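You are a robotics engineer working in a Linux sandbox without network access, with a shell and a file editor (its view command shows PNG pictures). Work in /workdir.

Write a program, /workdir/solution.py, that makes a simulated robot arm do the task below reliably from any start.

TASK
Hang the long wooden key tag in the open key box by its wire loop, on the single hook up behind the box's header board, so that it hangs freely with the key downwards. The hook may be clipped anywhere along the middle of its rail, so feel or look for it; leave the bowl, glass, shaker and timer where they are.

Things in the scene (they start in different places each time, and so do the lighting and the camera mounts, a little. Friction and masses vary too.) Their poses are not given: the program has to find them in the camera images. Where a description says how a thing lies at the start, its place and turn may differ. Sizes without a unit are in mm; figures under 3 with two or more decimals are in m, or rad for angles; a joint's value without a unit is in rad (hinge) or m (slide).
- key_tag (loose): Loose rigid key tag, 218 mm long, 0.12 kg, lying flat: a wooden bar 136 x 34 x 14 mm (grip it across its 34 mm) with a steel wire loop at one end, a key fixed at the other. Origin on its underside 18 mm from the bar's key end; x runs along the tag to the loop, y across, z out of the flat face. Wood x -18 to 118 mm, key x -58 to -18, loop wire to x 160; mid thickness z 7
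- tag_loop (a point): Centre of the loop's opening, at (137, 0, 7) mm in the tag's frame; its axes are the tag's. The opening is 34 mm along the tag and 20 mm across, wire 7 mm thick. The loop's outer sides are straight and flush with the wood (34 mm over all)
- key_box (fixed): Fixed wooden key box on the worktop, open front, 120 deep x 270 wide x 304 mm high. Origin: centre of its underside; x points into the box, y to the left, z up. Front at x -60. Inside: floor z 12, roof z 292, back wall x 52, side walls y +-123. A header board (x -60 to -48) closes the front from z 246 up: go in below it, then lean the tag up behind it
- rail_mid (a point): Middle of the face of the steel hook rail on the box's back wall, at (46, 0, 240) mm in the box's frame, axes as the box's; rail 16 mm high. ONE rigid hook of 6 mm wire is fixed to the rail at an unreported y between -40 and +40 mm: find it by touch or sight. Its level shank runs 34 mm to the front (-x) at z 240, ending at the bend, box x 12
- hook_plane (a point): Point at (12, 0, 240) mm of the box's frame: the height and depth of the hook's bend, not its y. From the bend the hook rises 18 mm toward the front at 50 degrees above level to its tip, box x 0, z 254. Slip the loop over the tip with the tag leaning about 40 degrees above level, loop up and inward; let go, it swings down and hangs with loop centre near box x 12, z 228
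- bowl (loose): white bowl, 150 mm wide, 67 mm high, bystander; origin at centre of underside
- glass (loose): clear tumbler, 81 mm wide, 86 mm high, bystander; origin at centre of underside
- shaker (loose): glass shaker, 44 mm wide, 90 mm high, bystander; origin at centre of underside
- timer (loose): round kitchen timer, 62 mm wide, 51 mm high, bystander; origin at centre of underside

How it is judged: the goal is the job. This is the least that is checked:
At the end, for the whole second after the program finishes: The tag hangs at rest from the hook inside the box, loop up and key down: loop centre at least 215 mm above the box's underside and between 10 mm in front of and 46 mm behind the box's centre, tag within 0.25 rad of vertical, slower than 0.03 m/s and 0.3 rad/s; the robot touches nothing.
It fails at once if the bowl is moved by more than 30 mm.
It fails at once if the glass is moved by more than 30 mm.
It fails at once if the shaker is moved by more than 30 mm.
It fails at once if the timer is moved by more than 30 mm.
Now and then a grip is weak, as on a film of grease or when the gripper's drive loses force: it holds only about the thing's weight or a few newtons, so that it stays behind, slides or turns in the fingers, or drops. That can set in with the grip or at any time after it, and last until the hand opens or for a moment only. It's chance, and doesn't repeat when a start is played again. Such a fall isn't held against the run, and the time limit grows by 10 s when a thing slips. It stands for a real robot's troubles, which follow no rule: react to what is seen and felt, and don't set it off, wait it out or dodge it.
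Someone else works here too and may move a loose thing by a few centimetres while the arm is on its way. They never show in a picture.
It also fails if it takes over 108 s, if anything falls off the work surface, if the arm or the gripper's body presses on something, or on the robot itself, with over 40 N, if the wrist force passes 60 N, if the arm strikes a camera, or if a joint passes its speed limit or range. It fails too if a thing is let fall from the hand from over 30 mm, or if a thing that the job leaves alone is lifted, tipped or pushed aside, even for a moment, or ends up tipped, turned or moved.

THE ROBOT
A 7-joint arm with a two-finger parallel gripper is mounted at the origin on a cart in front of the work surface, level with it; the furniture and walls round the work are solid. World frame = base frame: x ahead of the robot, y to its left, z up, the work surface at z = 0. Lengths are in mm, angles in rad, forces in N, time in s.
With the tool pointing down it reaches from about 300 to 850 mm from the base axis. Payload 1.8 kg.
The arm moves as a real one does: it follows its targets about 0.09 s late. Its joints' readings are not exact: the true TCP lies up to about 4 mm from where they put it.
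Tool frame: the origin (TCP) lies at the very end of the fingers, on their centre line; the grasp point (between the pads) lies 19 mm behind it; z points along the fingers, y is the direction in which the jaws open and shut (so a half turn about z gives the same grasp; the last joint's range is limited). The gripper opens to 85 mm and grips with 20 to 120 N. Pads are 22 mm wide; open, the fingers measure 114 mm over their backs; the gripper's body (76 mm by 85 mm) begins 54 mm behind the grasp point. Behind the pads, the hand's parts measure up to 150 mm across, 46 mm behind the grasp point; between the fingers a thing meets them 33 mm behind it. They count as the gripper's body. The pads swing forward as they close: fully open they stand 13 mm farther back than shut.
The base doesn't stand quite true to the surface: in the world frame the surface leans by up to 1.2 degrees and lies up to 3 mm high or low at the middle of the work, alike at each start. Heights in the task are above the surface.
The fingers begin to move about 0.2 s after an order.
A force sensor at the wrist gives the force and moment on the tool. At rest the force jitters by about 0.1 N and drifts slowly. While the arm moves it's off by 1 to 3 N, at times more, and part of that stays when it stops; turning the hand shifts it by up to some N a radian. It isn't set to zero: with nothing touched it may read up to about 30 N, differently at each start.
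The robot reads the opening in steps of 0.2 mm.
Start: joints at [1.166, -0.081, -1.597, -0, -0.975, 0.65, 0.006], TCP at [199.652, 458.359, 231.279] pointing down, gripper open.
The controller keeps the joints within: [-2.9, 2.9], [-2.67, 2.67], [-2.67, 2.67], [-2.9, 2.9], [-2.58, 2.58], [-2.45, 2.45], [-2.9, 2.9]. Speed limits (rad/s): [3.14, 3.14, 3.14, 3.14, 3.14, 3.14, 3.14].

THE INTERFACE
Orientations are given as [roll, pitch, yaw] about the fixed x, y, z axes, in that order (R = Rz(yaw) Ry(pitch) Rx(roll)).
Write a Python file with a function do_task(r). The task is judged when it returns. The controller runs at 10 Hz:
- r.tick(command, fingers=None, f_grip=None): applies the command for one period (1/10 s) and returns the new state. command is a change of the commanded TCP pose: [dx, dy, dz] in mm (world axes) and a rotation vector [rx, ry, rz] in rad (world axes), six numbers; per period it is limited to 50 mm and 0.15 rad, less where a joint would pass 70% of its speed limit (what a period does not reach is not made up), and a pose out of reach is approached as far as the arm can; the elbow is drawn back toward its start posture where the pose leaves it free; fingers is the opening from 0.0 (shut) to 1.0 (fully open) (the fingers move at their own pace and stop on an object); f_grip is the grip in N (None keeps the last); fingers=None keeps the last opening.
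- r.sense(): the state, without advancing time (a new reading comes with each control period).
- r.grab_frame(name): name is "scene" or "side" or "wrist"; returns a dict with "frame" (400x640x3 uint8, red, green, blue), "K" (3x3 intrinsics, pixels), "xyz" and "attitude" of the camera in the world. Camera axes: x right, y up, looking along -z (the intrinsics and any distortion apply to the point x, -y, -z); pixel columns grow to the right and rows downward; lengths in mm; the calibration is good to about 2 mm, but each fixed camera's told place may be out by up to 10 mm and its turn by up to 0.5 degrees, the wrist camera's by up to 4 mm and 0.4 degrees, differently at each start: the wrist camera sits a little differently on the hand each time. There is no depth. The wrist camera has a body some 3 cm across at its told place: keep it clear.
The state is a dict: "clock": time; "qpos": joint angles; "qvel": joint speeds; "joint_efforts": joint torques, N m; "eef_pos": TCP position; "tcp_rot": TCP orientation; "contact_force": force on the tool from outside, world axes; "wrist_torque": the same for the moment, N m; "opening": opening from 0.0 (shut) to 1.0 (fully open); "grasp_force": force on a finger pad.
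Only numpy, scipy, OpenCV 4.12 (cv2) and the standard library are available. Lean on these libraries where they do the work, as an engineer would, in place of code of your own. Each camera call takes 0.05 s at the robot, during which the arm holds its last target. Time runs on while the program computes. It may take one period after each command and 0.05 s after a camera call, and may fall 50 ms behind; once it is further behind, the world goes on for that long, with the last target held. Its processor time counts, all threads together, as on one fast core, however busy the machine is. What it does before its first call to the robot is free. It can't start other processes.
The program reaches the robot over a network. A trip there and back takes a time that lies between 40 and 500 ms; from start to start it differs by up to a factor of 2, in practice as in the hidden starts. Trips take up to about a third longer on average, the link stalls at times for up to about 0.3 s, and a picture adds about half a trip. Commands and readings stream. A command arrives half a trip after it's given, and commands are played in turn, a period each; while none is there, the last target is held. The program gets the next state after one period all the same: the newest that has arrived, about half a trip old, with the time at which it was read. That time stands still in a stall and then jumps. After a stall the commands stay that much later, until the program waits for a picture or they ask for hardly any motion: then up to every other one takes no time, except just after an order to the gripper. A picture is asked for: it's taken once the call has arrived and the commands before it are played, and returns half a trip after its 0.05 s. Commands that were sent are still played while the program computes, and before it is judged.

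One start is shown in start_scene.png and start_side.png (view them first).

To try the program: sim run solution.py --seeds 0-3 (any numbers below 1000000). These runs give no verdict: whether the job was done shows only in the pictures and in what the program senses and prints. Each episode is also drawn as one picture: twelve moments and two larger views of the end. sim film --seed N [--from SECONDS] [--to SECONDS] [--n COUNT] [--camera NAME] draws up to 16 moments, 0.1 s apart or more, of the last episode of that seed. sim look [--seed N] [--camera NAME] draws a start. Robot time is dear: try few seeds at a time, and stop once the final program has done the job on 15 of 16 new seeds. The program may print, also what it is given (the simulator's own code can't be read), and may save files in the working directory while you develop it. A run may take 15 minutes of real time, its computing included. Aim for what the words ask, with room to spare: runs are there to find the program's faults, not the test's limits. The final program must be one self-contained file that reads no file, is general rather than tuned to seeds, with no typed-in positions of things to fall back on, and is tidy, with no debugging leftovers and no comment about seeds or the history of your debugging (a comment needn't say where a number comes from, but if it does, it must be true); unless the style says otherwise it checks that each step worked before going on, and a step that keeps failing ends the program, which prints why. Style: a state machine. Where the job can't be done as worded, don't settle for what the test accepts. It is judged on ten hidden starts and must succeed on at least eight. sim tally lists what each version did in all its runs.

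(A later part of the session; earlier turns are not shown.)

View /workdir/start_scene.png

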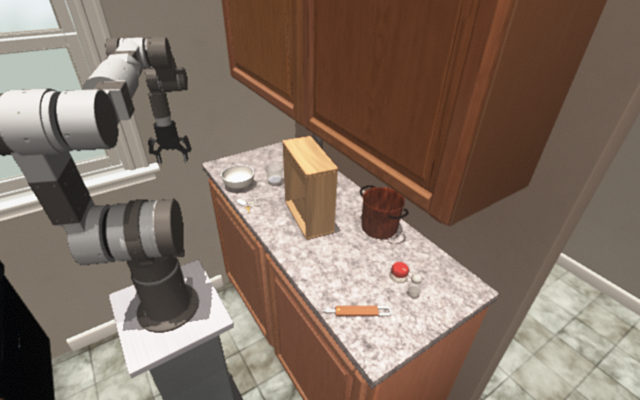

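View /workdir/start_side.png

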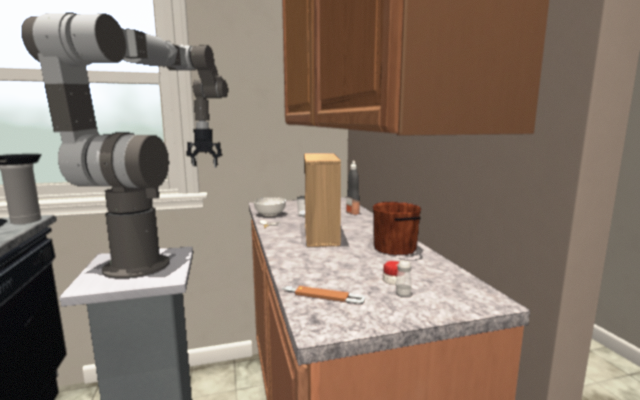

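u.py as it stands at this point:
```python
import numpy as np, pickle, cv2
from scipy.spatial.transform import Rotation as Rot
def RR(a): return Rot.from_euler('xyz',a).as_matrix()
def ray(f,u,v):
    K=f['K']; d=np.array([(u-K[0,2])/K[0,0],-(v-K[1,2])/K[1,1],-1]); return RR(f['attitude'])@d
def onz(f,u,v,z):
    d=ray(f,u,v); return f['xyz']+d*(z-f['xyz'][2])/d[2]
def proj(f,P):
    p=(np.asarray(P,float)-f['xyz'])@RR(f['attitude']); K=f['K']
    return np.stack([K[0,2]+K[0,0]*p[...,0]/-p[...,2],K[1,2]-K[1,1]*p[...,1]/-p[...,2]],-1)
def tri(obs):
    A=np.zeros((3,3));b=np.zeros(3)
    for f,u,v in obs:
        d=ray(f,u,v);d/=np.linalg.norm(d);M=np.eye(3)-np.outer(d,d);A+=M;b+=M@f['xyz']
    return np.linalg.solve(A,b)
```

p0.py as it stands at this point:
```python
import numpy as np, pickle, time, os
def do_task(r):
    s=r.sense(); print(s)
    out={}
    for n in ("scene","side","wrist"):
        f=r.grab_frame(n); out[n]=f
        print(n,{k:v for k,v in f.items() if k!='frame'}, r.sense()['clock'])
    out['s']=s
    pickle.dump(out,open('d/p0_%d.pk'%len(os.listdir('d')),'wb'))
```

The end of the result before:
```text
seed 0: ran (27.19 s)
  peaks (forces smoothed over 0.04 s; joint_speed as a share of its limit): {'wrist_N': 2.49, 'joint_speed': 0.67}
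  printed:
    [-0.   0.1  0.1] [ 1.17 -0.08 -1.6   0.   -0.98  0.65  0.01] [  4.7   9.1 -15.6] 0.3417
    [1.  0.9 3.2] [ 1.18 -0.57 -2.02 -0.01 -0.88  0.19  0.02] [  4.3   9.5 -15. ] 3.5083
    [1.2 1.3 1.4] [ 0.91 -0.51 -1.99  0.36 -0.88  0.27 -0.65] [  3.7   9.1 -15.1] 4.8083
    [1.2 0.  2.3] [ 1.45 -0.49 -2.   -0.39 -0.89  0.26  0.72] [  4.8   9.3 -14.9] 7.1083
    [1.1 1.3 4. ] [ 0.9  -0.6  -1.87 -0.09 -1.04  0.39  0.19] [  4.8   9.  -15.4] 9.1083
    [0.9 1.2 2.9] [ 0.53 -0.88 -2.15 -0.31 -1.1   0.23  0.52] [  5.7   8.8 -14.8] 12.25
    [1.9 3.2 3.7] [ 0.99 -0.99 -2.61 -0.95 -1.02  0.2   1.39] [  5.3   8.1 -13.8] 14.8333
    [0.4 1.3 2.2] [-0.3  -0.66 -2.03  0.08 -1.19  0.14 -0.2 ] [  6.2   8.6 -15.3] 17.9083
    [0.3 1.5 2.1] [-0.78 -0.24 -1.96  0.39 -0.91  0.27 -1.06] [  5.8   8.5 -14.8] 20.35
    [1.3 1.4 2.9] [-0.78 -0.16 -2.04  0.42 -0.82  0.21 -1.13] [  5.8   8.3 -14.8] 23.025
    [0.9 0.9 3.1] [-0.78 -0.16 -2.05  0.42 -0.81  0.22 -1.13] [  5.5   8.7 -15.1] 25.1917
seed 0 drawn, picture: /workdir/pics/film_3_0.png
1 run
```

```bash
cd /workdir; python3 -c "
from u import *
log,fr=pickle.load(open('d/p1.pk','rb'))
im=[f['frame'][...,::-1] for n,f,s in fr[2:]]
while len(im)%3: im.append(im[0]*0)
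cv2.imwrite('m.png',np.vstack([np.hstack(im[i:i+3]) for i in range(0,len(im),3)]))
"
```

View /workdir/m.png

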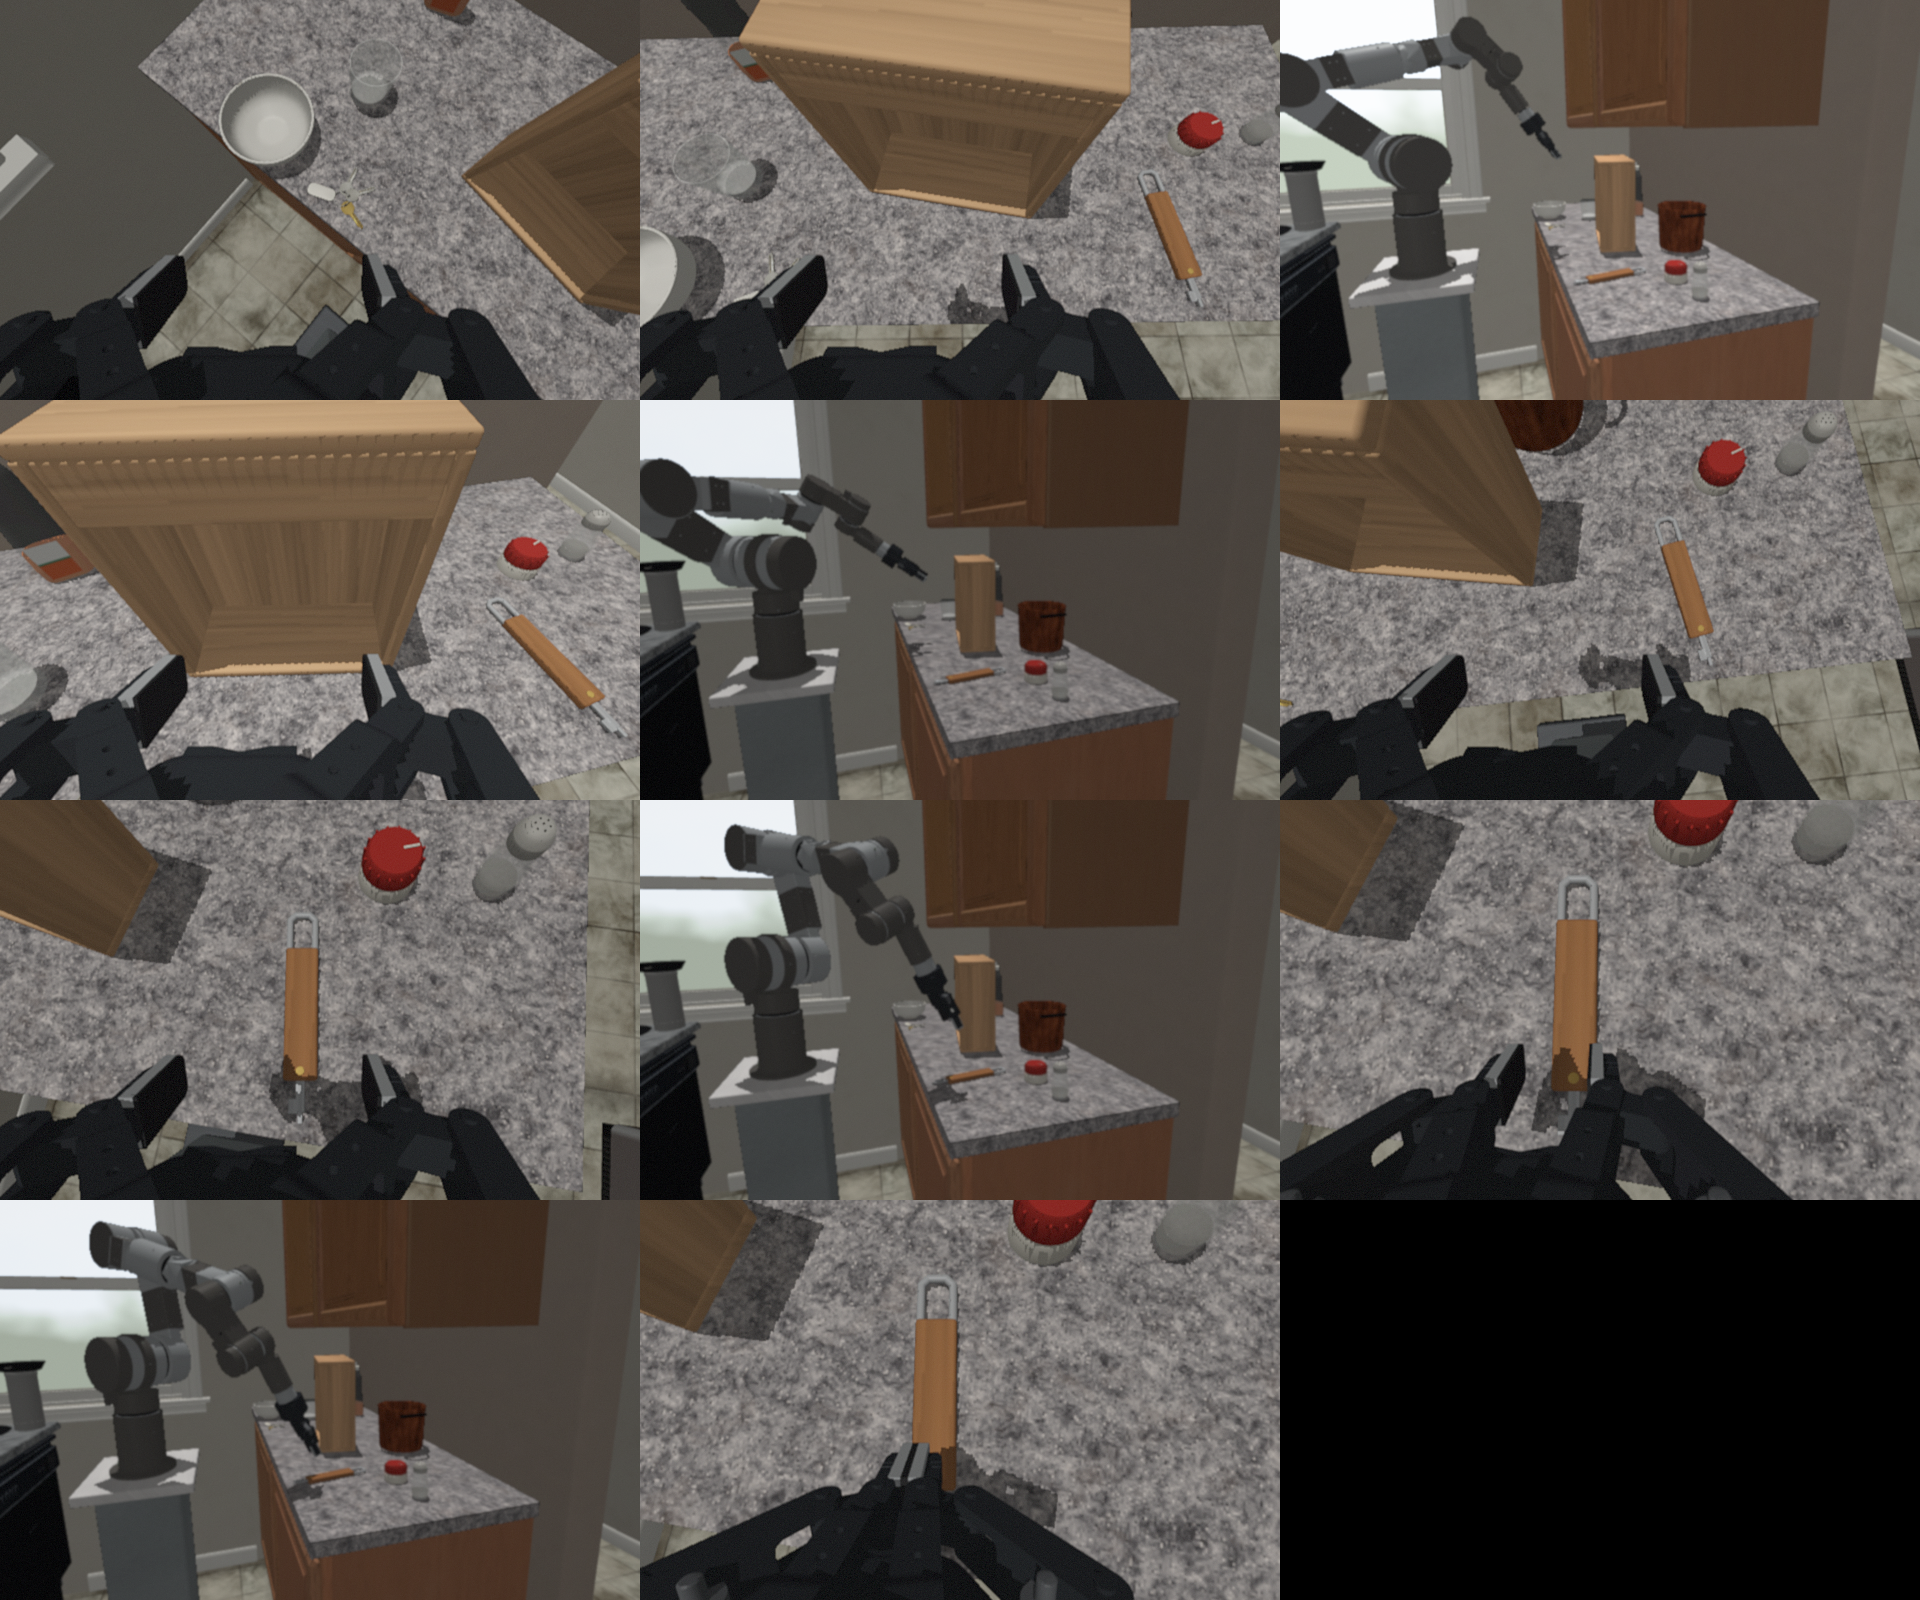

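```bash
cd /workdir; cat > fitk.py <<'E'
from u import *
from scipy.optimize import least_squares
np.set_printoptions(precision=3,suppress=True,linewidth=150)
log,fr=pickle.load(open('d/p1.pk','rb'))
Q=np.array([s['qpos'] for s,_,_ in log]);P=np.array([s['eef_pos'] for s,_,_ in log]);Rm=np.array([RR(s['tcp_rot']) for s,_,_ in log])
import itertools
def rots(ax,Q):
    out=[];R=np.eye(3)[None]
    for i in range(7):
        R=R@Rot.from_rotvec(Q[:,i:i+1]*ax[i]).as_matrix(); out.append(R)
    return out
Z=np.array([0,0,1.]);Y=np.array([0,1.,0])
best=[]
for sg in itertools.product([1,-1],repeat=6):
    ax=np.array([Z,Y*sg[0],Y*sg[1],Z*sg[2],Y*sg[3],Y*sg[4],Z*sg[5]])
    E=np.swapaxes(rots(ax,Q)[-1],1,2)@Rm
    best.append((E.std(0).sum(),sg,E.mean(0),ax))
best.sort(key=lambda t:t[0])
for b in best[:3]: print(b[:3])
ax=best[0][3];Rs=rots(ax,Q)
A=np.concatenate([np.tile(np.eye(3),(len(Q),1,1))[:,:,2:]]+Rs,2).reshape(-1,22)
x=np.linalg.lstsq(A,P.ravel(),rcond=1e-6)[0];print(x[0],x[1:].reshape(7,3),np.abs(A@x-P.ravel()).max())
E
python3 fitk.py
```

```text
(np.float64(2.0625394838237913e-15), (1, -1, 1, -1, 1, 1), array([[-1., -0.,  0.],
       [ 0., -1.,  0.],
       [ 0.,  0.,  1.]]))
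(np.float64(1.1049595061600515), (-1, 1, 1, 1, -1, 1), array([[-0.456,  0.003, -0.803],
       [ 0.003, -1.   , -0.004],
       [-0.803, -0.004,  0.456]]))
(np.float64(1.2007039437855276), (-1, 1, -1, -1, 1, -1), array([[ 0.94 , -0.055,  0.183],
       [-0.056, -0.976,  0.098],
       [ 0.163, -0.102, -0.927]]))
159.61000000000058 [[ -0.      5.08  159.61 ]
 [  0.      5.08  322.57 ]
 [  0.      5.08  223.67 ]
 [ -0.     -6.113 223.67 ]
 [ -0.     -6.113 131.26 ]
 [  0.     -6.113 164.765]
 [  0.     -0.    164.765]] 2.1032064978498966e-12
```

```bash
cd /workdir; cat > kin.py <<'E'
from u import *
np.set_printoptions(precision=2,suppress=True,linewidth=150)
Z=np.array([0,0,1.]);Y=np.array([0,1.,0])
AX=np.array([Z,Y,-Y,Z,-Y,Y,Z])
L=np.array([[0,0,319.22],[0,0,322.57],[0,15.24,0],[0,0,447.34],[0,0,131.26],[0,-18.34,0],[0,0,329.53]])
Q0=np.array([1.166,-0.081,-1.597,0,-0.975,0.65,0.006]);LIM=np.array([2.9,2.67,2.67,2.9,2.58,2.45,2.9])
def fk(q):
    R=np.eye(3);p=np.zeros(3);O=[];W=[]
    for i in range(7):
        O.append(p);W.append(R@AX[i]);R=R@cv2.Rodrigues(AX[i]*q[i])[0];p=p+R@L[i]
    O=np.array(O);W=np.array(W)
    return p,R@np.diag([-1.,-1,1]),np.vstack([np.cross(W,p-O).T/1000,W.T]),O
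if __name__=='__main__':
    log,fr=pickle.load(open('d/p1.pk','rb'))
    for s,_,_ in log[::4]:
        q=s['qpos'];p,R,J,O=fk(q);n=np.linalg.svd(J)[2][-1];n*=np.sign(n[5])
        print('%.1f'%s['clock'],q,n,'%.3f'%(n@(Q0-q)),np.abs(p-s['eef_pos']).max()<.01)
E
python3 kin.py
```

```text
0.0 [ 1.17 -0.08 -1.6   0.   -0.98  0.65  0.01] [ 0.   -0.21 -0.3  -0.    0.7   0.61  0.  ] 0.002 True
0.3 [ 1.17 -0.08 -1.6   0.   -0.98  0.65  0.01] [ 0.   -0.21 -0.3  -0.    0.7   0.61  0.  ] 0.002 True
1.8 [ 1.17 -0.08 -1.6   0.   -0.98  0.65  0.01] [ 0.   -0.21 -0.3  -0.    0.7   0.61  0.  ] 0.002 True
2.2 [ 1.17 -0.15 -1.65  0.   -0.97  0.59  0.01] [ 0.   -0.21 -0.3  -0.    0.7   0.61  0.  ] 0.002 True
2.6 [ 1.17 -0.33 -1.8  -0.   -0.94  0.43  0.01] [-0.   -0.21 -0.28  0.    0.7   0.62 -0.  ] 0.003 True
3.0 [ 1.17 -0.5  -1.95 -0.01 -0.9   0.27  0.02] [-0.   -0.22 -0.27  0.    0.69  0.63 -0.  ] 0.005 True
3.4 [ 1.18 -0.57 -2.02 -0.01 -0.88  0.19  0.02] [-0.   -0.22 -0.27  0.    0.69  0.64 -0.  ] 0.006 True
3.8 [ 1.18 -0.57 -2.02 -0.01 -0.88  0.19  0.02] [-0.   -0.22 -0.27  0.    0.69  0.64 -0.  ] 0.005 True
4.2 [ 1.1  -0.57 -2.02  0.11 -0.88  0.19 -0.2 ] [ 0.02 -0.22 -0.27 -0.01  0.69  0.64  0.02] 0.008 True
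4.6 [ 0.92 -0.52 -1.99  0.34 -0.88  0.26 -0.62] [ 0.06 -0.22 -0.26 -0.02  0.69  0.63  0.04] 0.026 True
5.0 [ 0.91 -0.51 -1.98  0.36 -0.89  0.27 -0.65] [ 0.06 -0.22 -0.26 -0.02  0.69  0.63  0.04] 0.032 True
5.4 [ 0.92 -0.51 -1.98  0.34 -0.89  0.26 -0.61] [ 0.06 -0.22 -0.27 -0.02  0.69  0.63  0.04] 0.033 True
5.8 [ 1.03 -0.55 -2.    0.19 -0.89  0.21 -0.33] [ 0.03 -0.22 -0.27 -0.02  0.69  0.63  0.03] 0.023 True
6.2 [ 1.23 -0.56 -2.02 -0.09 -0.89  0.19  0.16] [-0.02 -0.22 -0.27  0.01  0.69  0.64 -0.01] 0.020 True
6.6 [ 1.39 -0.52 -2.01 -0.31 -0.89  0.23  0.57] [-0.05 -0.22 -0.26  0.02  0.69  0.63 -0.04] 0.038 True
7.0 [ 1.44 -0.49 -2.   -0.39 -0.89  0.26  0.72] [-0.06 -0.22 -0.26  0.02  0.69  0.63 -0.05] 0.045 True
7.4 [ 1.45 -0.49 -2.   -0.39 -0.89  0.27  0.72] [-0.06 -0.22 -0.26  0.02  0.69  0.63 -0.05] 0.045 True
7.8 [ 1.41 -0.51 -1.99 -0.36 -0.9   0.27  0.67] [-0.06 -0.22 -0.26  0.02  0.69  0.63 -0.04] 0.039 True
8.2 [ 1.23 -0.58 -1.96 -0.25 -0.97  0.3   0.49] [-0.04 -0.23 -0.27  0.02  0.68  0.64 -0.03] 0.023 True
8.6 [ 1.01 -0.6  -1.9  -0.14 -1.02  0.36  0.29] [-0.02 -0.23 -0.28  0.01  0.68  0.64 -0.01] 0.013 True
9.0 [ 0.9  -0.6  -1.87 -0.09 -1.04  0.39  0.2 ] [-0.01 -0.23 -0.28  0.01  0.68  0.64 -0.01] 0.010 True
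9.9 [ 0.9  -0.6  -1.87 -0.09 -1.04  0.39  0.19] [-0.01 -0.23 -0.28  0.01  0.68  0.64 -0.01] 0.010 True
10.3 [ 0.89 -0.62 -1.89 -0.1  -1.04  0.39  0.21] [-0.02 -0.24 -0.28  0.01  0.68  0.64 -0.01] 0.005 True
10.8 [ 0.83 -0.71 -1.96 -0.15 -1.07  0.35  0.29] [-0.02 -0.25 -0.27  0.01  0.67  0.65 -0.02] 0.001 True
11.2 [ 0.73 -0.81 -2.05 -0.22 -1.1   0.3   0.39] [-0.04 -0.27 -0.26  0.02  0.66  0.65 -0.04] -0.005 True
11.6 [ 0.62 -0.87 -2.12 -0.27 -1.11  0.26  0.46] [-0.05 -0.28 -0.26  0.03  0.65  0.66 -0.05] -0.008 True
11.9 [ 0.54 -0.88 -2.15 -0.3  -1.1   0.23  0.51] [-0.05 -0.28 -0.25  0.03  0.64  0.66 -0.06] -0.006 True
13.4 [ 0.53 -0.88 -2.15 -0.31 -1.1   0.23  0.52] [-0.06 -0.28 -0.25  0.03  0.64  0.66 -0.06] -0.007 True
13.8 [ 0.53 -0.89 -2.17 -0.32 -1.1   0.22  0.54] [-0.06 -0.29 -0.25  0.03  0.64  0.66 -0.07] -0.006 True
14.2 [ 0.77 -0.99 -2.39 -0.62 -1.07  0.17  0.93] [-0.12 -0.33 -0.23  0.07  0.62  0.64 -0.16] 0.026 True
14.6 [ 0.98 -1.01 -2.6  -0.92 -1.02  0.2   1.35] [-0.15 -0.39 -0.21  0.08  0.61  0.59 -0.25] 0.100 True
16.1 [ 1.   -0.98 -2.6  -0.95 -1.05  0.18  1.4 ] [-0.15 -0.39 -0.21  0.07  0.6   0.59 -0.25] 0.153 True
16.5 [ 0.97 -0.98 -2.59 -0.91 -1.08  0.15  1.34] [-0.14 -0.39 -0.21  0.08  0.6   0.6  -0.25] 0.173 True
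16.9 [ 0.59 -1.   -2.43 -0.57 -1.19 -0.03  0.83] [-0.1  -0.37 -0.22  0.09  0.58  0.65 -0.18] 0.179 True
17.3 [-0.05 -0.82 -2.18 -0.06 -1.23 -0.02  0.08] [-0.01 -0.32 -0.25  0.01  0.61  0.68 -0.01] 0.223 True
17.7 [-0.28 -0.67 -2.04  0.07 -1.21  0.12 -0.18] [ 0.01 -0.28 -0.26 -0.    0.64  0.66  0.01] 0.235 True
18.6 [-0.3  -0.67 -2.04  0.09 -1.17  0.16 -0.2 ] [ 0.01 -0.28 -0.26 -0.01  0.65  0.66  0.01] 0.187 True
19.1 [-0.33 -0.67 -2.05  0.11 -1.16  0.17 -0.25] [ 0.01 -0.28 -0.26 -0.01  0.65  0.66  0.02] 0.180 True
19.4 [-0.54 -0.56 -2.06  0.23 -1.07  0.18 -0.57] [ 0.03 -0.26 -0.26 -0.01  0.66  0.65  0.03] 0.197 True
19.9 [-0.72 -0.35 -2.01  0.35 -0.96  0.23 -0.92] [ 0.05 -0.24 -0.26 -0.01  0.68  0.64  0.04] 0.211 True
20.2 [-0.78 -0.24 -1.97  0.39 -0.91  0.26 -1.06] [ 0.05 -0.22 -0.26 -0.    0.69  0.63  0.03] 0.201 True
21.7 [-0.78 -0.24 -1.96  0.39 -0.9   0.27 -1.06] [ 0.05 -0.22 -0.26 -0.    0.69  0.63  0.03] 0.191 True
22.1 [-0.78 -0.19 -2.02  0.41 -0.85  0.23 -1.11] [ 0.06 -0.21 -0.26 -0.    0.7   0.63  0.04] 0.200 True
22.5 [-0.78 -0.15 -2.04  0.42 -0.82  0.2  -1.13] [ 0.06 -0.21 -0.26 -0.    0.7   0.63  0.04] 0.204 True
22.9 [-0.78 -0.16 -2.04  0.42 -0.82  0.21 -1.13] [ 0.06 -0.21 -0.26 -0.    0.7   0.63  0.04] 0.198 True
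24.4 [-0.78 -0.16 -2.05  0.42 -0.81  0.21 -1.13] [ 0.06 -0.21 -0.26 -0.    0.7   0.63  0.04] 0.191 True
24.8 [-0.78 -0.16 -2.05  0.42 -0.81  0.22 -1.13] [ 0.06 -0.21 -0.26 -0.    0.7   0.63  0.04] 0.188 True
25.2 [-0.78 -0.16 -2.05  0.42 -0.81  0.22 -1.13] [ 0.06 -0.21 -0.26 -0.    0.7   0.63  0.04] 0.185 True
```

```bash
cd /workdir; cat > plan.py <<'E'
from kin import *
def tool(yaw,pitch,roll=0):
    return Rot.from_euler('z',yaw).as_matrix()@Rot.from_euler('y',-np.radians(pitch)).as_matrix()@np.diag([1.,-1,-1])@Rot.from_euler('z',np.radians(roll)).as_matrix()
def go(q,p1,R1,n=25):
    p0,R0,_,_=fk(q);rv=Rot.from_matrix(R1@R0.T).as_rotvec()
    for t in np.r_[np.linspace(0,1,n),1,1,1]:
        p,R,J,O=fk(q);e=np.r_[(p0+(p1-p0)*t-p)/1000,Rot.from_matrix(Rot.from_rotvec(rv*t).as_matrix()@R0@R.T).as_rotvec()]
        Jp=np.linalg.pinv(J);q=q+Jp@e+.01*(np.eye(7)-Jp@J)@(Q0-q)
    return q
def clr(q):
    O=fk(q)[3];pts=np.vstack([np.linspace(O[2],O[4],30),np.linspace(O[4],O[5],10)])
    return np.linalg.norm(pts-np.c_[0*pts[:,:2],np.clip(pts[:,2],0,319)],axis=1).min()
if __name__=='__main__':
  print('probe',clr(np.array([ 0.99,-0.99,-2.61,-0.95,-1.02,0.2,1.39])))
  for bx,by in ((600,60),(640,100)):
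   for yaw in (-.3,0,.3):
    B=lambda x,y,z:np.array([bx,by,0])+Rot.from_euler('z',yaw).apply([x,y,z])
    q=go(Q0,B(-170,0,250),tool(yaw,30));print(bx,by,yaw)
    for n,p,R in (('look0',B(0,0,125),tool(yaw,78)),('look+',B(-40,0,130),tool(yaw,55,90)),('look-',B(-40,0,130),tool(yaw,55,-90)),('look-50',B(-40,0,125),tool(yaw,50,-110)),('ins',B(-80,0,160),tool(yaw,50)),('pre',B(-160,0,130),tool(yaw,45)),('rel65',B(-50,0,125),tool(yaw,65)),('rel70',B(-40,0,120),tool(yaw,70))):
        k=go(q,p,R);print('  ',n,k,'%.0f'%clr(k))
E
python3 plan.py
```

```text
probe 164.00620061617016
600 60 -0.3
   look0 [ 0.62 -0.01 -2.61 -2.04 -0.62  0.45  2.65] 165
   look+ [ 0.59 -0.49 -2.58 -1.21 -0.45  0.3   3.28] 171
   look- [ 0.71 -0.36 -2.5  -1.23 -0.83 -0.    0.25] 193
   look-50 [ 0.66 -0.34 -2.42 -1.06 -0.85 -0.05 -0.28] 214
   ins [ 0.74 -0.59 -2.49 -0.94 -0.81  0.14  1.5 ] 195
   pre [ 0.93 -0.73 -2.57 -0.82 -0.94  0.21  1.53] 175
   rel65 [ 0.75 -0.38 -2.67 -1.55 -0.63  0.28  2.17] 146
   rel70 [ 0.73 -0.25 -2.68 -1.75 -0.61  0.35  2.38] 145
600 60 0
   look0 [ 0.12 -0.29 -2.79 -2.97 -0.28  0.44  3.03] 112
   look+ [ 0.28 -0.81 -2.76 -0.74 -0.27  0.07  2.44] 122
   look- [ 0.42 -0.67 -2.66 -1.01 -0.67 -0.27 -0.35] 149
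   look-50 [ 0.39 -0.55 -2.51 -0.73 -0.81 -0.35 -0.99] 191
   ins [ 0.38 -0.91 -2.61 -0.49 -0.79 -0.13  0.65] 163
   pre [ 0.52 -1.22 -2.73 -0.44 -1.09 -0.13  0.65] 129
   rel65 [ 0.14 -1.04 -3.03 -1.41  0.1   0.23  1.47] 37
   rel70 [ 0.07 -1.22 -3.14 -1.72  0.16  0.22  1.76] 11
600 60 0.3
   look0 [-0.33 -0.24 -2.72  2.28 -0.36  0.51 -2.64] 133
   look+ [-0.38 -0.62 -2.58  1.07 -0.73 -0.1   0.17] 172
   look- [-0.21 -0.76 -2.69  0.95 -0.26  0.25 -2.77] 142
   look-50 [-0.19 -0.67 -2.58  0.76 -0.38  0.18 -2.93] 171
   ins [-0.34 -0.87 -2.58  0.69 -0.76  0.04 -0.97] 172
   pre [-0.54 -1.16 -2.7   0.63 -1.03  0.07 -0.98] 139
   rel65 [-0.36 -0.84 -2.86  1.45 -0.31  0.28 -1.74] 90
   rel70 [-0.35 -0.66 -2.85  1.84 -0.25  0.39 -2.15] 93
640 100 -0.3
   look0 [ 0.67  0.17 -2.43 -2.   -0.67  0.41  2.64] 211
   look+ [ 0.63 -0.24 -2.4  -1.27 -0.49  0.27  3.39] 218
   look- [ 0.71 -0.16 -2.34 -1.26 -0.77  0.05  0.3 ] 231
   look-50 [ 0.66 -0.16 -2.27 -1.09 -0.78  0.01 -0.24] 247
   ins [ 0.74 -0.35 -2.34 -0.99 -0.75  0.16  1.58] 232
   pre [ 0.89 -0.47 -2.42 -0.87 -0.83  0.21  1.59] 214
   rel65 [ 0.76 -0.14 -2.49 -1.59 -0.65  0.26  2.24] 197
   rel70 [ 0.75 -0.03 -2.49 -1.75 -0.65  0.33  2.42] 196
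640 100 0
   look0 [ 0.26 -0.07 -2.63 -2.79 -0.4   0.41  2.95] 157
   look+ [ 0.31 -0.52 -2.62 -1.17 -0.11  0.16  2.91] 162
   look- [ 0.46 -0.44 -2.55 -1.28 -0.55 -0.17 -0.03] 179
   look-50 [ 0.45 -0.36 -2.41 -0.92 -0.69 -0.25 -0.74] 216
   ins [ 0.47 -0.65 -2.51 -0.68 -0.65 -0.07  0.91] 191
   pre [ 0.59 -0.91 -2.63 -0.57 -0.86 -0.05  0.86] 158
   rel65 [ 0.31 -0.53 -2.77 -2.2  -0.19  0.16  2.36] 119
   rel70 [ 0.3  -0.38 -2.76 -2.55 -0.29  0.23  2.72] 122
640 100 0.3
   look0 [-0.16 -0.08 -2.6   2.5  -0.38  0.45 -2.78] 165
   look+ [-0.18 -0.46 -2.48  1.1  -0.58 -0.14  0.22] 198
   look- [-0.05 -0.53 -2.55  1.01 -0.17  0.16 -2.76] 179
   look-50 [-0.05 -0.46 -2.45  0.72 -0.36  0.05 -2.82] 207
   ins [-0.13 -0.67 -2.48  0.6  -0.64 -0.04 -0.81] 200
   pre [-0.24 -0.94 -2.61  0.51 -0.86 -0.02 -0.77] 164
   rel65 [-0.15 -0.55 -2.71  1.82 -0.19  0.23 -2.05] 135
   rel70 [-0.19 -0.4  -2.71  2.18 -0.27  0.3  -2.44] 135
```

```bash
cd /workdir; rm d/p0*; sed -i '/print(n/d; s/; print(s)//' p0.py; sed -i "s/\"scene\",\"side\",\"wrist\"/\"scene\",\"side\"/; s/'d\/p0_%d.pk'%len(os.listdir('d'))/'d\/p0_%d.pk'%time.time_ns()/" p0.py; sim run p0.py --seeds 0-11 | grep -c ran; python3 -c "
from u import *
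import glob
fs=[pickle.load(open(f,'rb')) for f in sorted(glob.glob('d/p0_*'))]
im=[np.vstack([o['scene']['frame'][100:400,180:520,::-1],o['side']['frame'][120:360,200:540,::-1]]) for o in fs]
cv2.imwrite('m.png',np.vstack([np.hstack(im[i:i+6]) for i in (0,6)]))
"
```

View /workdir/m.png

```text
12
```

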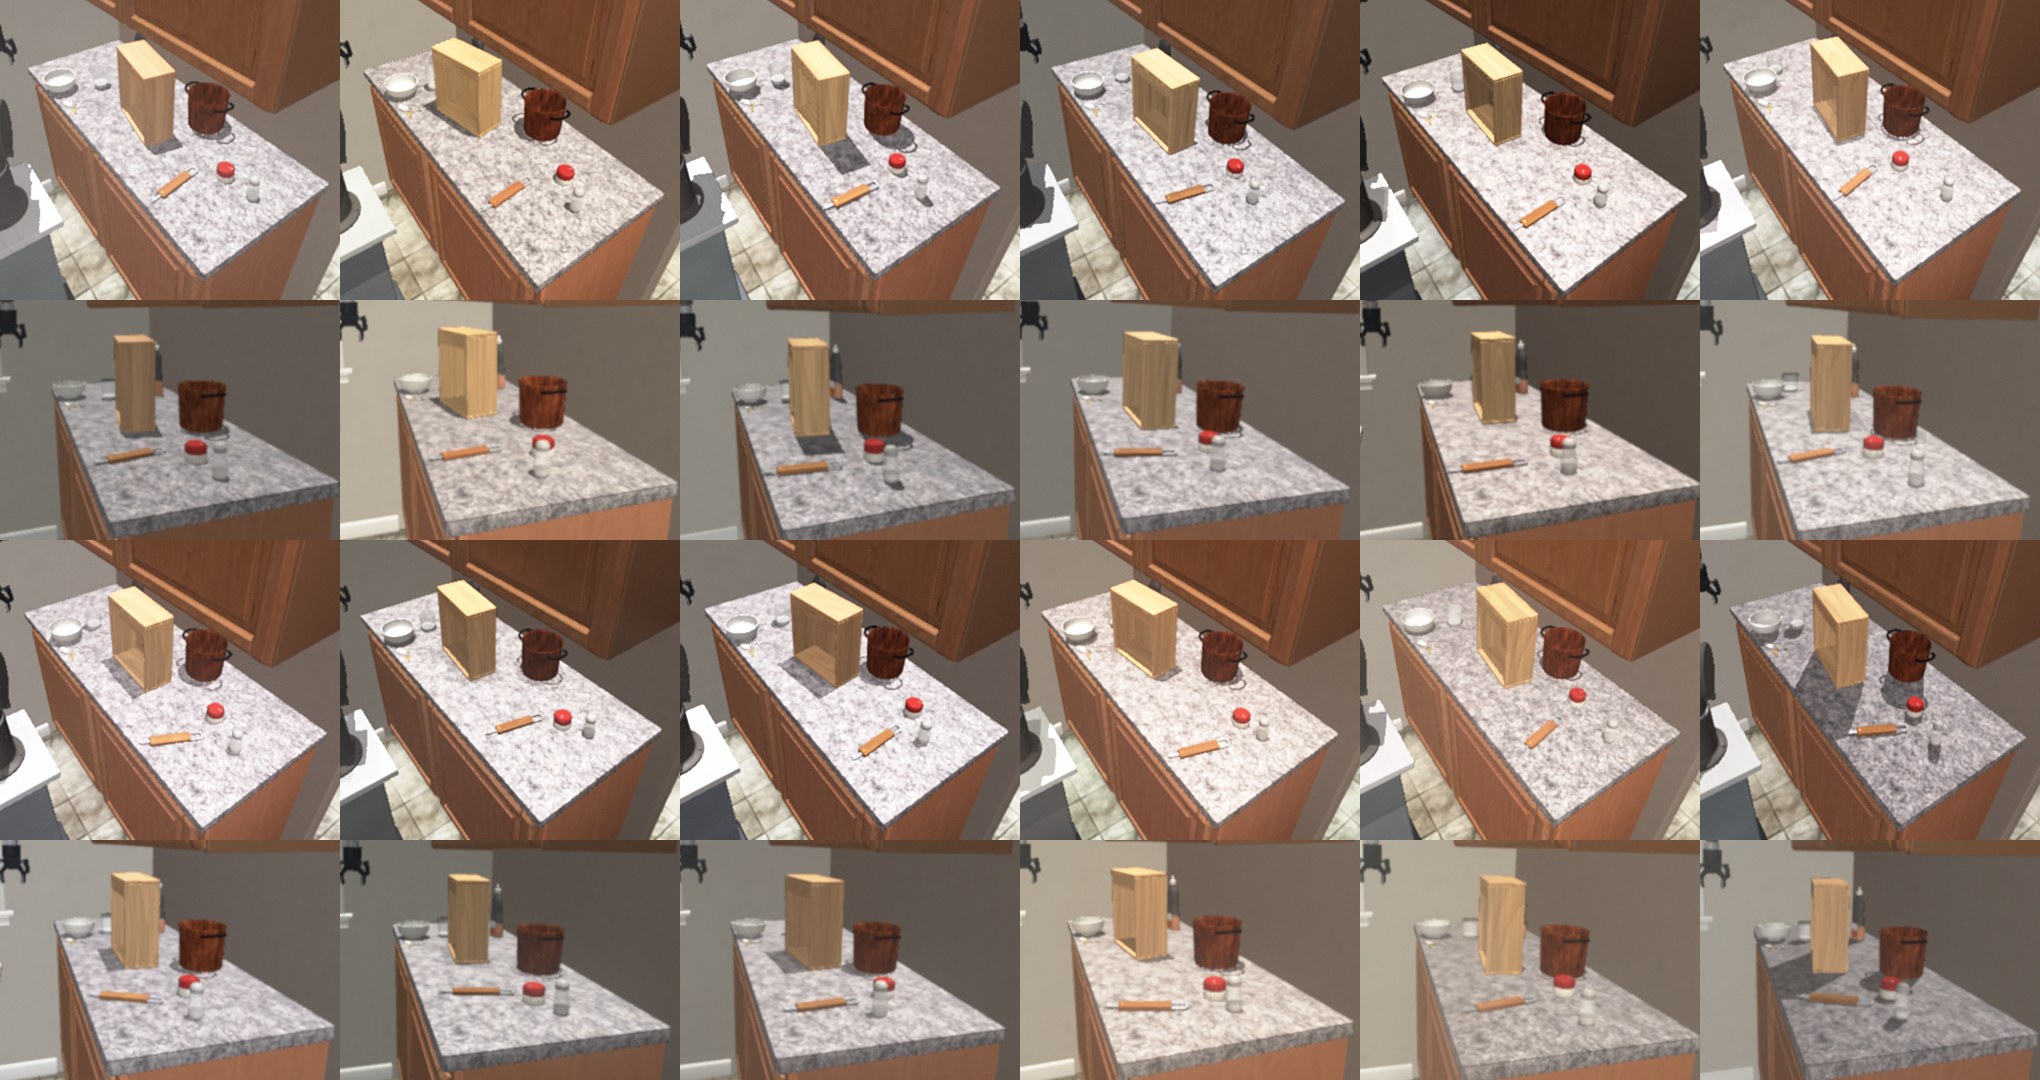

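```bash
cd /workdir; cat > t1.py <<'E'
from u import *
import glob
fs=[pickle.load(open(f,'rb')) for f in sorted(glob.glob('d/p0_*'))]
def feat(f):
    im=f['frame'].astype(np.float32)+4
    g=im.reshape(-1,3)[::7]; g=g[(np.log(g.max(1)/g.min(1))<.3)&(g.max(1)<250)&(g.min(1)>60)]
    w=np.median(g/g[:,1:2],0); im/=w
    return (im[...,0]-im[...,2])/im[...,0],(im[...,1]-im[...,2])/np.maximum(im[...,0]-im[...,2],1),w
def vis(f):
    s,h,w=feat(f)
    o=cv2.applyColorMap(np.clip(h*255,0,255).astype('u1'),cv2.COLORMAP_JET); o[s<.22]=0
    return o
im=[np.vstack([vis(o['scene'])[100:400,180:520],vis(o['side'])[120:360,200:540]]) for o in fs]
cv2.imwrite('m.png',np.vstack([np.hstack(im[i:i+6]) for i in (0,6)]))
for o in fs:
    s,h,w=feat(o['scene']); m=(s>.22)[260:340,320:395]; print(w.round(2),np.percentile(h[260:340,320:395][m],[10,50,90]).round(2),np.percentile(s[260:340,320:395][m],[10,50,90]).round(2),np.percentile(h[175:215,315:345],[5,50,95]).round(2),np.percentile(s[175:215,315:345],[5,50,95]).round(2))
E
python3 t1.py
```

View /workdir/m.png

```text
[1.04 1.   0.95] [0.27 0.33 0.43] [0.33 0.38 0.45] [0.41 0.43 0.46] [0.32 0.34 0.35]
[1.06 1.   0.9 ] [0.29 0.38 0.41] [0.37 0.5  0.53] [-14.08   0.54   0.57] [-0.07  0.37  0.38]
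[1.05 1.   0.94] [0.29 0.36 0.53] [0.37 0.45 0.53] [0.5  0.52 0.74] [0.28 0.38 0.39]
[1.04 1.   0.94] [0.02 0.38 0.45] [0.37 0.5  0.67] [0.5  0.52 0.94] [0.14 0.36 0.37]
[1.06 1.   0.93] [0.31 0.44 0.47] [0.36 0.51 0.55] [-10.16   0.54   0.57] [-0.05  0.37  0.38]
[1.05 1.   0.94] [0.   0.35 0.51] [0.33 0.42 0.5 ] [0.44 0.47 0.5 ] [0.34 0.36 0.38]
[1.05 1.   0.95] [-0.    0.39  0.55] [0.34 0.41 0.54] [0.46 0.49 1.  ] [0.14 0.35 0.37]
[1.04 1.   0.93] [0.28 0.36 0.42] [0.33 0.44 0.48] [-16.5    0.46   0.49] [-0.09  0.36  0.39]
[1.04 1.   0.95] [0.3  0.41 0.47] [0.39 0.47 0.54] [0.43 0.46 0.61] [0.32 0.4  0.41]
[1.08 1.   0.9 ] [0.27 0.41 0.45] [0.33 0.42 0.46] [-14.66   0.44   0.47] [-0.09  0.36  0.38]
[1.07 1.   0.92] [0.29 0.37 0.43] [0.33 0.43 0.45] [0.48 0.51 0.75] [0.26 0.35 0.37]
[1.06 1.   0.94] [0.02 0.36 0.44] [0.38 0.5  0.59] [0.47 0.5  0.69] [0.28 0.39 0.4 ]
```

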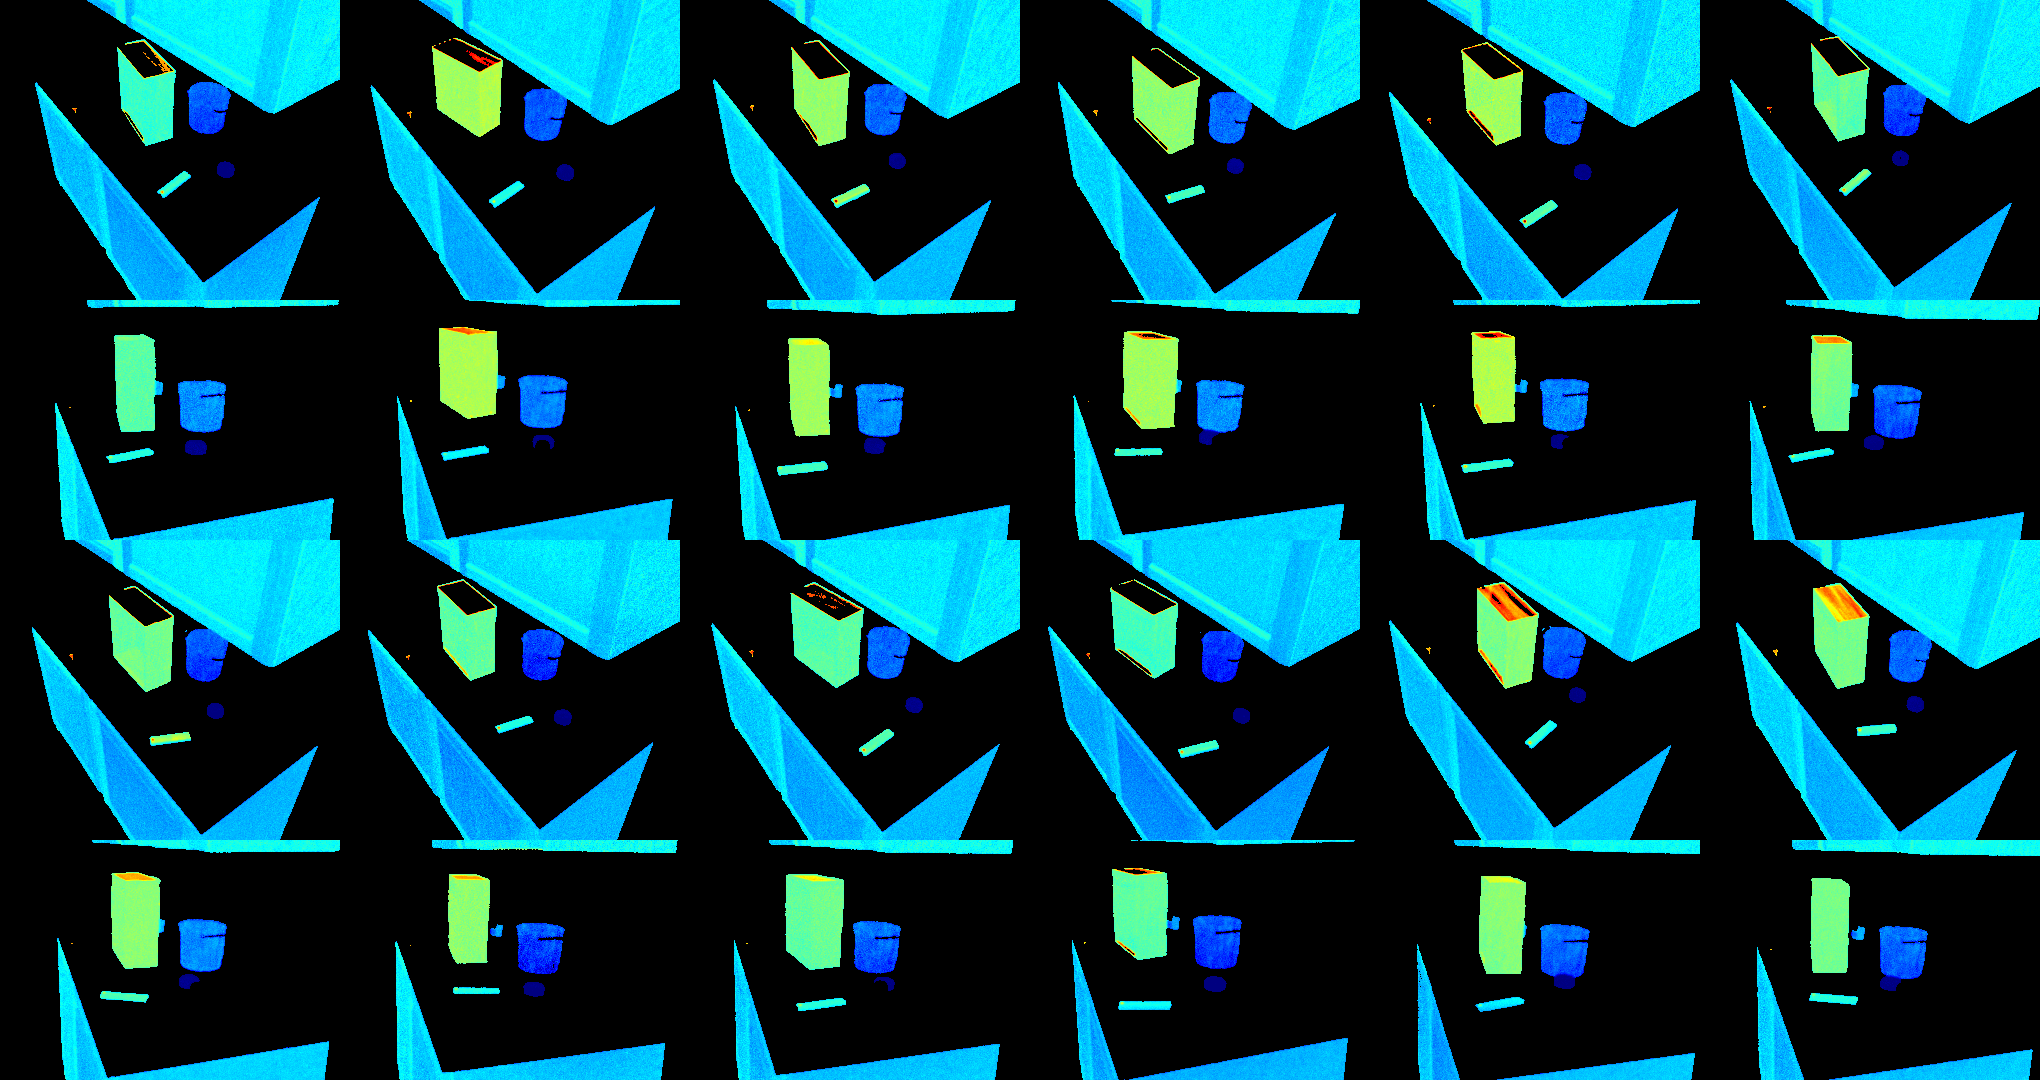

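```bash
cd /workdir; cat > vis.py <<'E'
import itertools
import cv2
import numpy as np
from scipy.optimize import least_squares
from scipy.spatial.transform import Rotation

cv2.setNumThreads(1)

BOX_SHAPE = np.array([[-60.0, -135.0, 0.0], [60.0, 135.0, 304.0]])
WOOD_SHAPE = np.array([[-18.0, -17.0, 0.0], [118.0, 17.0, 14.0]])


def pose(xyz=(0, 0, 0), rpy=(0, 0, 0)):
    T = np.eye(4)
    T[:3, :3] = Rotation.from_euler("xyz", rpy).as_matrix()
    T[:3, 3] = xyz
    return T


def nudge(v):
    """Pose from a translation and a rotation vector."""
    T = np.eye(4)
    T[:3, :3] = cv2.Rodrigues(np.array(v[3:6], float))[0]
    T[:3, 3] = v[:3]
    return T


def apply(T, points):
    return np.asarray(points, float) @ T[:3, :3].T + T[:3, 3]


def inv(T):
    return np.linalg.inv(T)


def heading(T):
    return np.arctan2(T[1, 0], T[0, 0])


def corners(shape):
    return np.array(list(itertools.product(*shape.T)))


class View:
    """One picture with its camera pose and white-balanced colour maps."""

    def __init__(self, name, shot):
        self.name = name
        self.K = np.asarray(shot["K"], float)
        self.T = pose(shot["xyz"], shot["attitude"])
        self.rgb = rgb = np.asarray(shot["frame"]).astype(np.float32) + 4
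        some = rgb[::4, ::4].reshape(-1, 3)
        top, low = some.max(1), some.min(1)
        grey = some[(top < 1.35 * low) & (top < 250) & (low > 60)]
        if len(grey) > 200:
            rgb = rgb / np.median(grey / grey[:, 1:2], axis=0)
        red, green, blue = cv2.split(rgb)
        red = np.where(self.rgb[..., 0] > 255, np.maximum(red, green), red)
        self.light = red
        self.chroma = red - blue
        self.sat = self.chroma / np.maximum(red, 30)
        self.hue = (green - blue) / np.maximum(self.chroma, 1)

    def project(self, points, camera=None):
        """Pixels and depths of world points."""
        camera = self.T if camera is None else camera
        p = (points - camera[:3, 3]) @ camera[:3, :3]
        depth = np.maximum(-p[..., 2], 1e-3)
        u = self.K[0, 2] + self.K[0, 0] * p[..., 0] / depth
        v = self.K[1, 2] - self.K[1, 1] * p[..., 1] / depth
        return np.stack([u, v], -1), depth

    def on_level(self, pixels, z):
        """World points at height z seen at these pixels."""
        xy = (np.asarray(pixels, float) - self.K[:2, 2]) / np.diag(self.K)[:2]
        rays = np.c_[xy[:, 0], -xy[:, 1], -np.ones(len(xy))] @ self.T[:3, :3].T
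        return self.T[:3, 3] + rays * ((z - self.T[2, 3]) / rays[:, 2:])


def sample(image, pixels):
    pixels = pixels.astype(np.float32)
    return cv2.remap(image, pixels[..., 0], pixels[..., 1], cv2.INTER_LINEAR,
                     borderMode=cv2.BORDER_CONSTANT, borderValue=np.nan)


def outline(view, camera, shape, T, spacing):
    """Points on a cuboid's outline (own frame), their pixels and outward normals."""
    eye = apply(inv(T), camera[:3, 3])
    facing = np.array([eye < shape[0], eye > shape[1]])
    points, along, outward = [], [], []
    for axis in range(3):
        a, b = (axis + 1) % 3, (axis + 2) % 3
        count = max(4, int((shape[1, axis] - shape[0, axis]) / spacing))
        for i, j in itertools.product((0, 1), repeat=2):
            if facing[i, a] != facing[j, b]:
                p, out = np.zeros((2, count, 3))
                p[:, axis] = np.linspace(*shape[:, axis], count + 4)[2:-2]
                p[:, a], p[:, b] = shape[i, a], shape[j, b]
                out[:, a], out[:, b] = 2 * i - 1, 2 * j - 1
                points.append(p)
                along.append(p + np.eye(3)[axis])
                outward.append(p + out)
    points = np.vstack(points)
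    pixels, depth = view.project(apply(T, points), camera)
    tangent = view.project(apply(T, np.vstack(along)), camera)[0] - pixels
    normals = tangent[:, ::-1] * [1, -1] / (np.linalg.norm(tangent, axis=1)[:, None] + 1e-9)
    out = view.project(apply(T, np.vstack(outward)), camera)[0] - pixels
    normals *= np.sign(np.sum(normals * out, 1))[:, None]
    size = view.sat.shape[::-1]
    seen = (depth > 30) & np.all((pixels > 3) & (pixels < np.subtract(size, 4)), 1)
    return points[seen], pixels[seen], normals[seen]


def wood_edges(view, pixels, normals, reach):
    """Offset along each normal to the nearest step from wood to grey; nan if none."""
    steps = np.arange(-reach - 3, reach + 3.1, 0.5)
    lines = pixels[:, None] + steps[None, :, None] * normals[:, None]
    sat, chroma = sample(view.sat, lines), sample(view.chroma, lines)
    inner, here, after, outer = np.s_[:, :-11], np.s_[:, 5:-6], np.s_[:, 6:-5], np.s_[:, 11:]
    half = (chroma[inner] + chroma[outer]) / 2
    found = ((sat[inner] > 0.17) & (sat[outer] < 0.13) & (sample(view.light, lines)[outer] > 42)
             & (chroma[here] >= half) & (chroma[after] < half))
    offset = steps[5:-6] + 0.5 * (chroma[here] - half) / np.maximum(chroma[here] - chroma[after], 1e-3)
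    offset = np.where(found, offset, np.inf)
    best = offset[np.arange(len(offset)), np.abs(offset).argmin(1)]
    return np.where(np.isfinite(best), best, np.nan)


CAMERA_SIGMA = {"scene": (6.0, 0.005), "side": (6.0, 0.005), "wrist": (2.0, 0.004)}


def fit_outline(views, shape, start, sigma, reaches, spacing):
    """Fit a cuboid's pose, and the cameras' mounting errors, to its outline.

    sigma gives the expected error of `start` along and about its own axes.
    Returns the pose and, for each view, the share of the outline that agrees."""
    names = sorted({v.name for v in views})
    scale = np.concatenate([sigma] + [np.repeat(CAMERA_SIGMA[n], 3) for n in names])

    def unpack(x):
        poses = [nudge(v) for v in (x * scale).reshape(-1, 6)]
        return start @ poses[0], [v.T @ poses[1 + names.index(v.name)] for v in views]

    def residuals(x, matches):
        T, cameras = unpack(x)
        errors = [np.sum((view.project(apply(T, points), camera)[0] - edge) * normals, 1)
                  for view, camera, (points, edge, normals) in zip(views, cameras, matches)]
        e = np.concatenate(errors)
        return np.r_[np.sign(e) * np.sqrt(np.log1p((e / soft) ** 2)) * soft * 0.7, x]

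    x = np.zeros(len(scale))
    for reach in list(reaches) + [None]:
        T, cameras = unpack(x)
        matches, shares = [], []
        for view, camera in zip(views, cameras):
            points, pixels, normals = outline(view, camera, shape, T, spacing)
            offset = wood_edges(view, pixels, normals, reach or 2) if len(points) else np.zeros(0)
            ok = np.isfinite(offset)
            matches.append((points[ok], (pixels + offset[:, None] * normals)[ok], normals[ok]))
            shares.append(np.sum(np.abs(offset[ok]) < 1.5) / max(len(points), 10))
        if reach:
            soft = max(reach / 4, 0.7)
            x = least_squares(residuals, x, args=(matches,), method="lm", max_nfev=4 * len(x), xtol=1e-3).x
    return T, np.array(shares)


def blobs(mask, least):
    count, labels, stats, _ = cv2.connectedComponentsWithStats(mask.astype(np.uint8))
    return [labels == i for i in range(1, count) if stats[i, cv2.CC_STAT_AREA] >= least]


def overlap(view, shape, T, hull):
    """Intersection over union of a cuboid's outline and a convex polygon."""
    own = cv2.convexHull(view.project(apply(T, corners(shape)))[0].astype(np.float32))
    common = cv2.intersectConvexConvex(own, hull)[0]
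    return common / (cv2.contourArea(own) + cv2.contourArea(hull) - common)


def find_box(scene, side):
    """The box's pose from the fixed cameras, or None."""
    best = (0.6, None)
    for level in (0.36, 0.40, 0.44):
        pale = (scene.sat > 0.17) & (cv2.blur(scene.hue, (3, 3)) > level)
        pale = cv2.morphologyEx(pale.astype(np.uint8), cv2.MORPH_OPEN, np.ones((5, 5)))
        for blob in blobs(pale, 1000):
            hull = cv2.convexHull(cv2.findNonZero(blob.astype(np.uint8))).astype(np.float32)
            m = cv2.moments(hull)
            x, y, _ = scene.on_level([[m["m10"] / m["m00"], m["m01"] / m["m00"]]], BOX_SHAPE[1, 2] / 2)[0]
            for yaw in np.arange(-0.8, 0.81, 0.1):
                T = pose((x, y, 0), (0, 0, yaw))
                best = max(best, (overlap(scene, BOX_SHAPE, T, hull), T), key=lambda c: c[0])
    if best[1] is None:
        return None
    T, shares = fit_outline([scene, side], BOX_SHAPE, best[1], [40, 40, 3, 0.01, 0.01, 0.3], (12, 6, 3), 15)
    return T if shares.min() > 0.4 else None


def tag_candidates(view):
    """Rough flat poses of orange bars of about the tag's size."""
    found = []
    for blob in blobs((view.sat > 0.25) & (view.hue > 0.2), 60):
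        points = view.on_level(cv2.findNonZero(blob.astype(np.uint8))[:, 0], 10.0)
        centre, size, angle = cv2.minAreaRect(points[:, :2].astype(np.float32))
        if 90 < max(size) < 175 and 20 < min(size) < 70:
            yaw = np.radians(angle + 90 * (size[1] > size[0]))
            found.append(pose((*centre, 0), (0, 0, yaw)) @ pose((-WOOD_SHAPE[:, 0].mean(), 0, 0)))
    return found
E
cat > t2.py <<'E'
from vis import *
import pickle,glob,time
np.set_printoptions(precision=2,suppress=True,linewidth=150)
def show(T): return np.r_[T[:3,3],Rotation.from_matrix(T[:3,:3]).as_euler('xyz')*57.3]
if __name__=='__main__':
  for f in sorted(glob.glob('d/p0_*')):
    o=pickle.load(open(f,'rb'));t=time.process_time()
    a,b=View('scene',o['scene']),View('side',o['side'])
    T=find_box(a,b);c=tag_candidates(a)
    print(show(T),[show(k)[[0,1,5]] for k in c],round(time.process_time()-t,2))
E
OMP_NUM_THREADS=1 python3 t2.py
```

```text
[628.43  93.7    0.63  -0.22   0.   -11.43] [array([ 469.2 , -249.08,    8.65])] 0.32
[628.47 186.6   -0.03  -0.48  -0.01   9.69] [array([ 460.94, -250.53,    5.95])] 0.26
[615.48 106.45   0.66  -0.05  -0.32  -9.53] [array([ 540.17, -280.43,  177.06])] 0.3
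[612.02  91.84  -1.1   -0.42  -0.49   1.37] [array([ 543.97, -248.92,  170.02])] 0.23
[630.02 169.67   0.74  -0.24  -0.27  -5.12] [array([ 443.5 , -313.03,    1.53])] 0.26
[633.41 126.55   0.02  -0.04  -0.28  -9.79] [array([ 441.34, -210.73,   13.28])] 0.23
[630.05 113.26   0.82  -0.3   -0.46  -3.23] [array([ 548.58, -270.6 ,  154.73])] 0.17
[624.88 188.12  -0.02  -0.19  -0.35  -6.65] [array([ 594.4 , -242.26,  166.64])] 0.16
[631.52 103.79   1.    -0.35  -0.09   6.12] [array([ 499.1 , -319.6 ,    4.63])] 0.17
[623.04 184.78  -0.21  -0.34  -0.19   5.97] [array([ 561.98, -338.62,  163.4 ])] 0.14
[643.68  96.26   1.33  -0.17  -0.27  -8.12] [array([ 499.43, -289.09,   12.25])] 0.17
[606.38 128.52   0.14  -0.28  -0.41 -10.8 ] [array([ 564.1 , -270.96,  155.2 ])] 0.17
```

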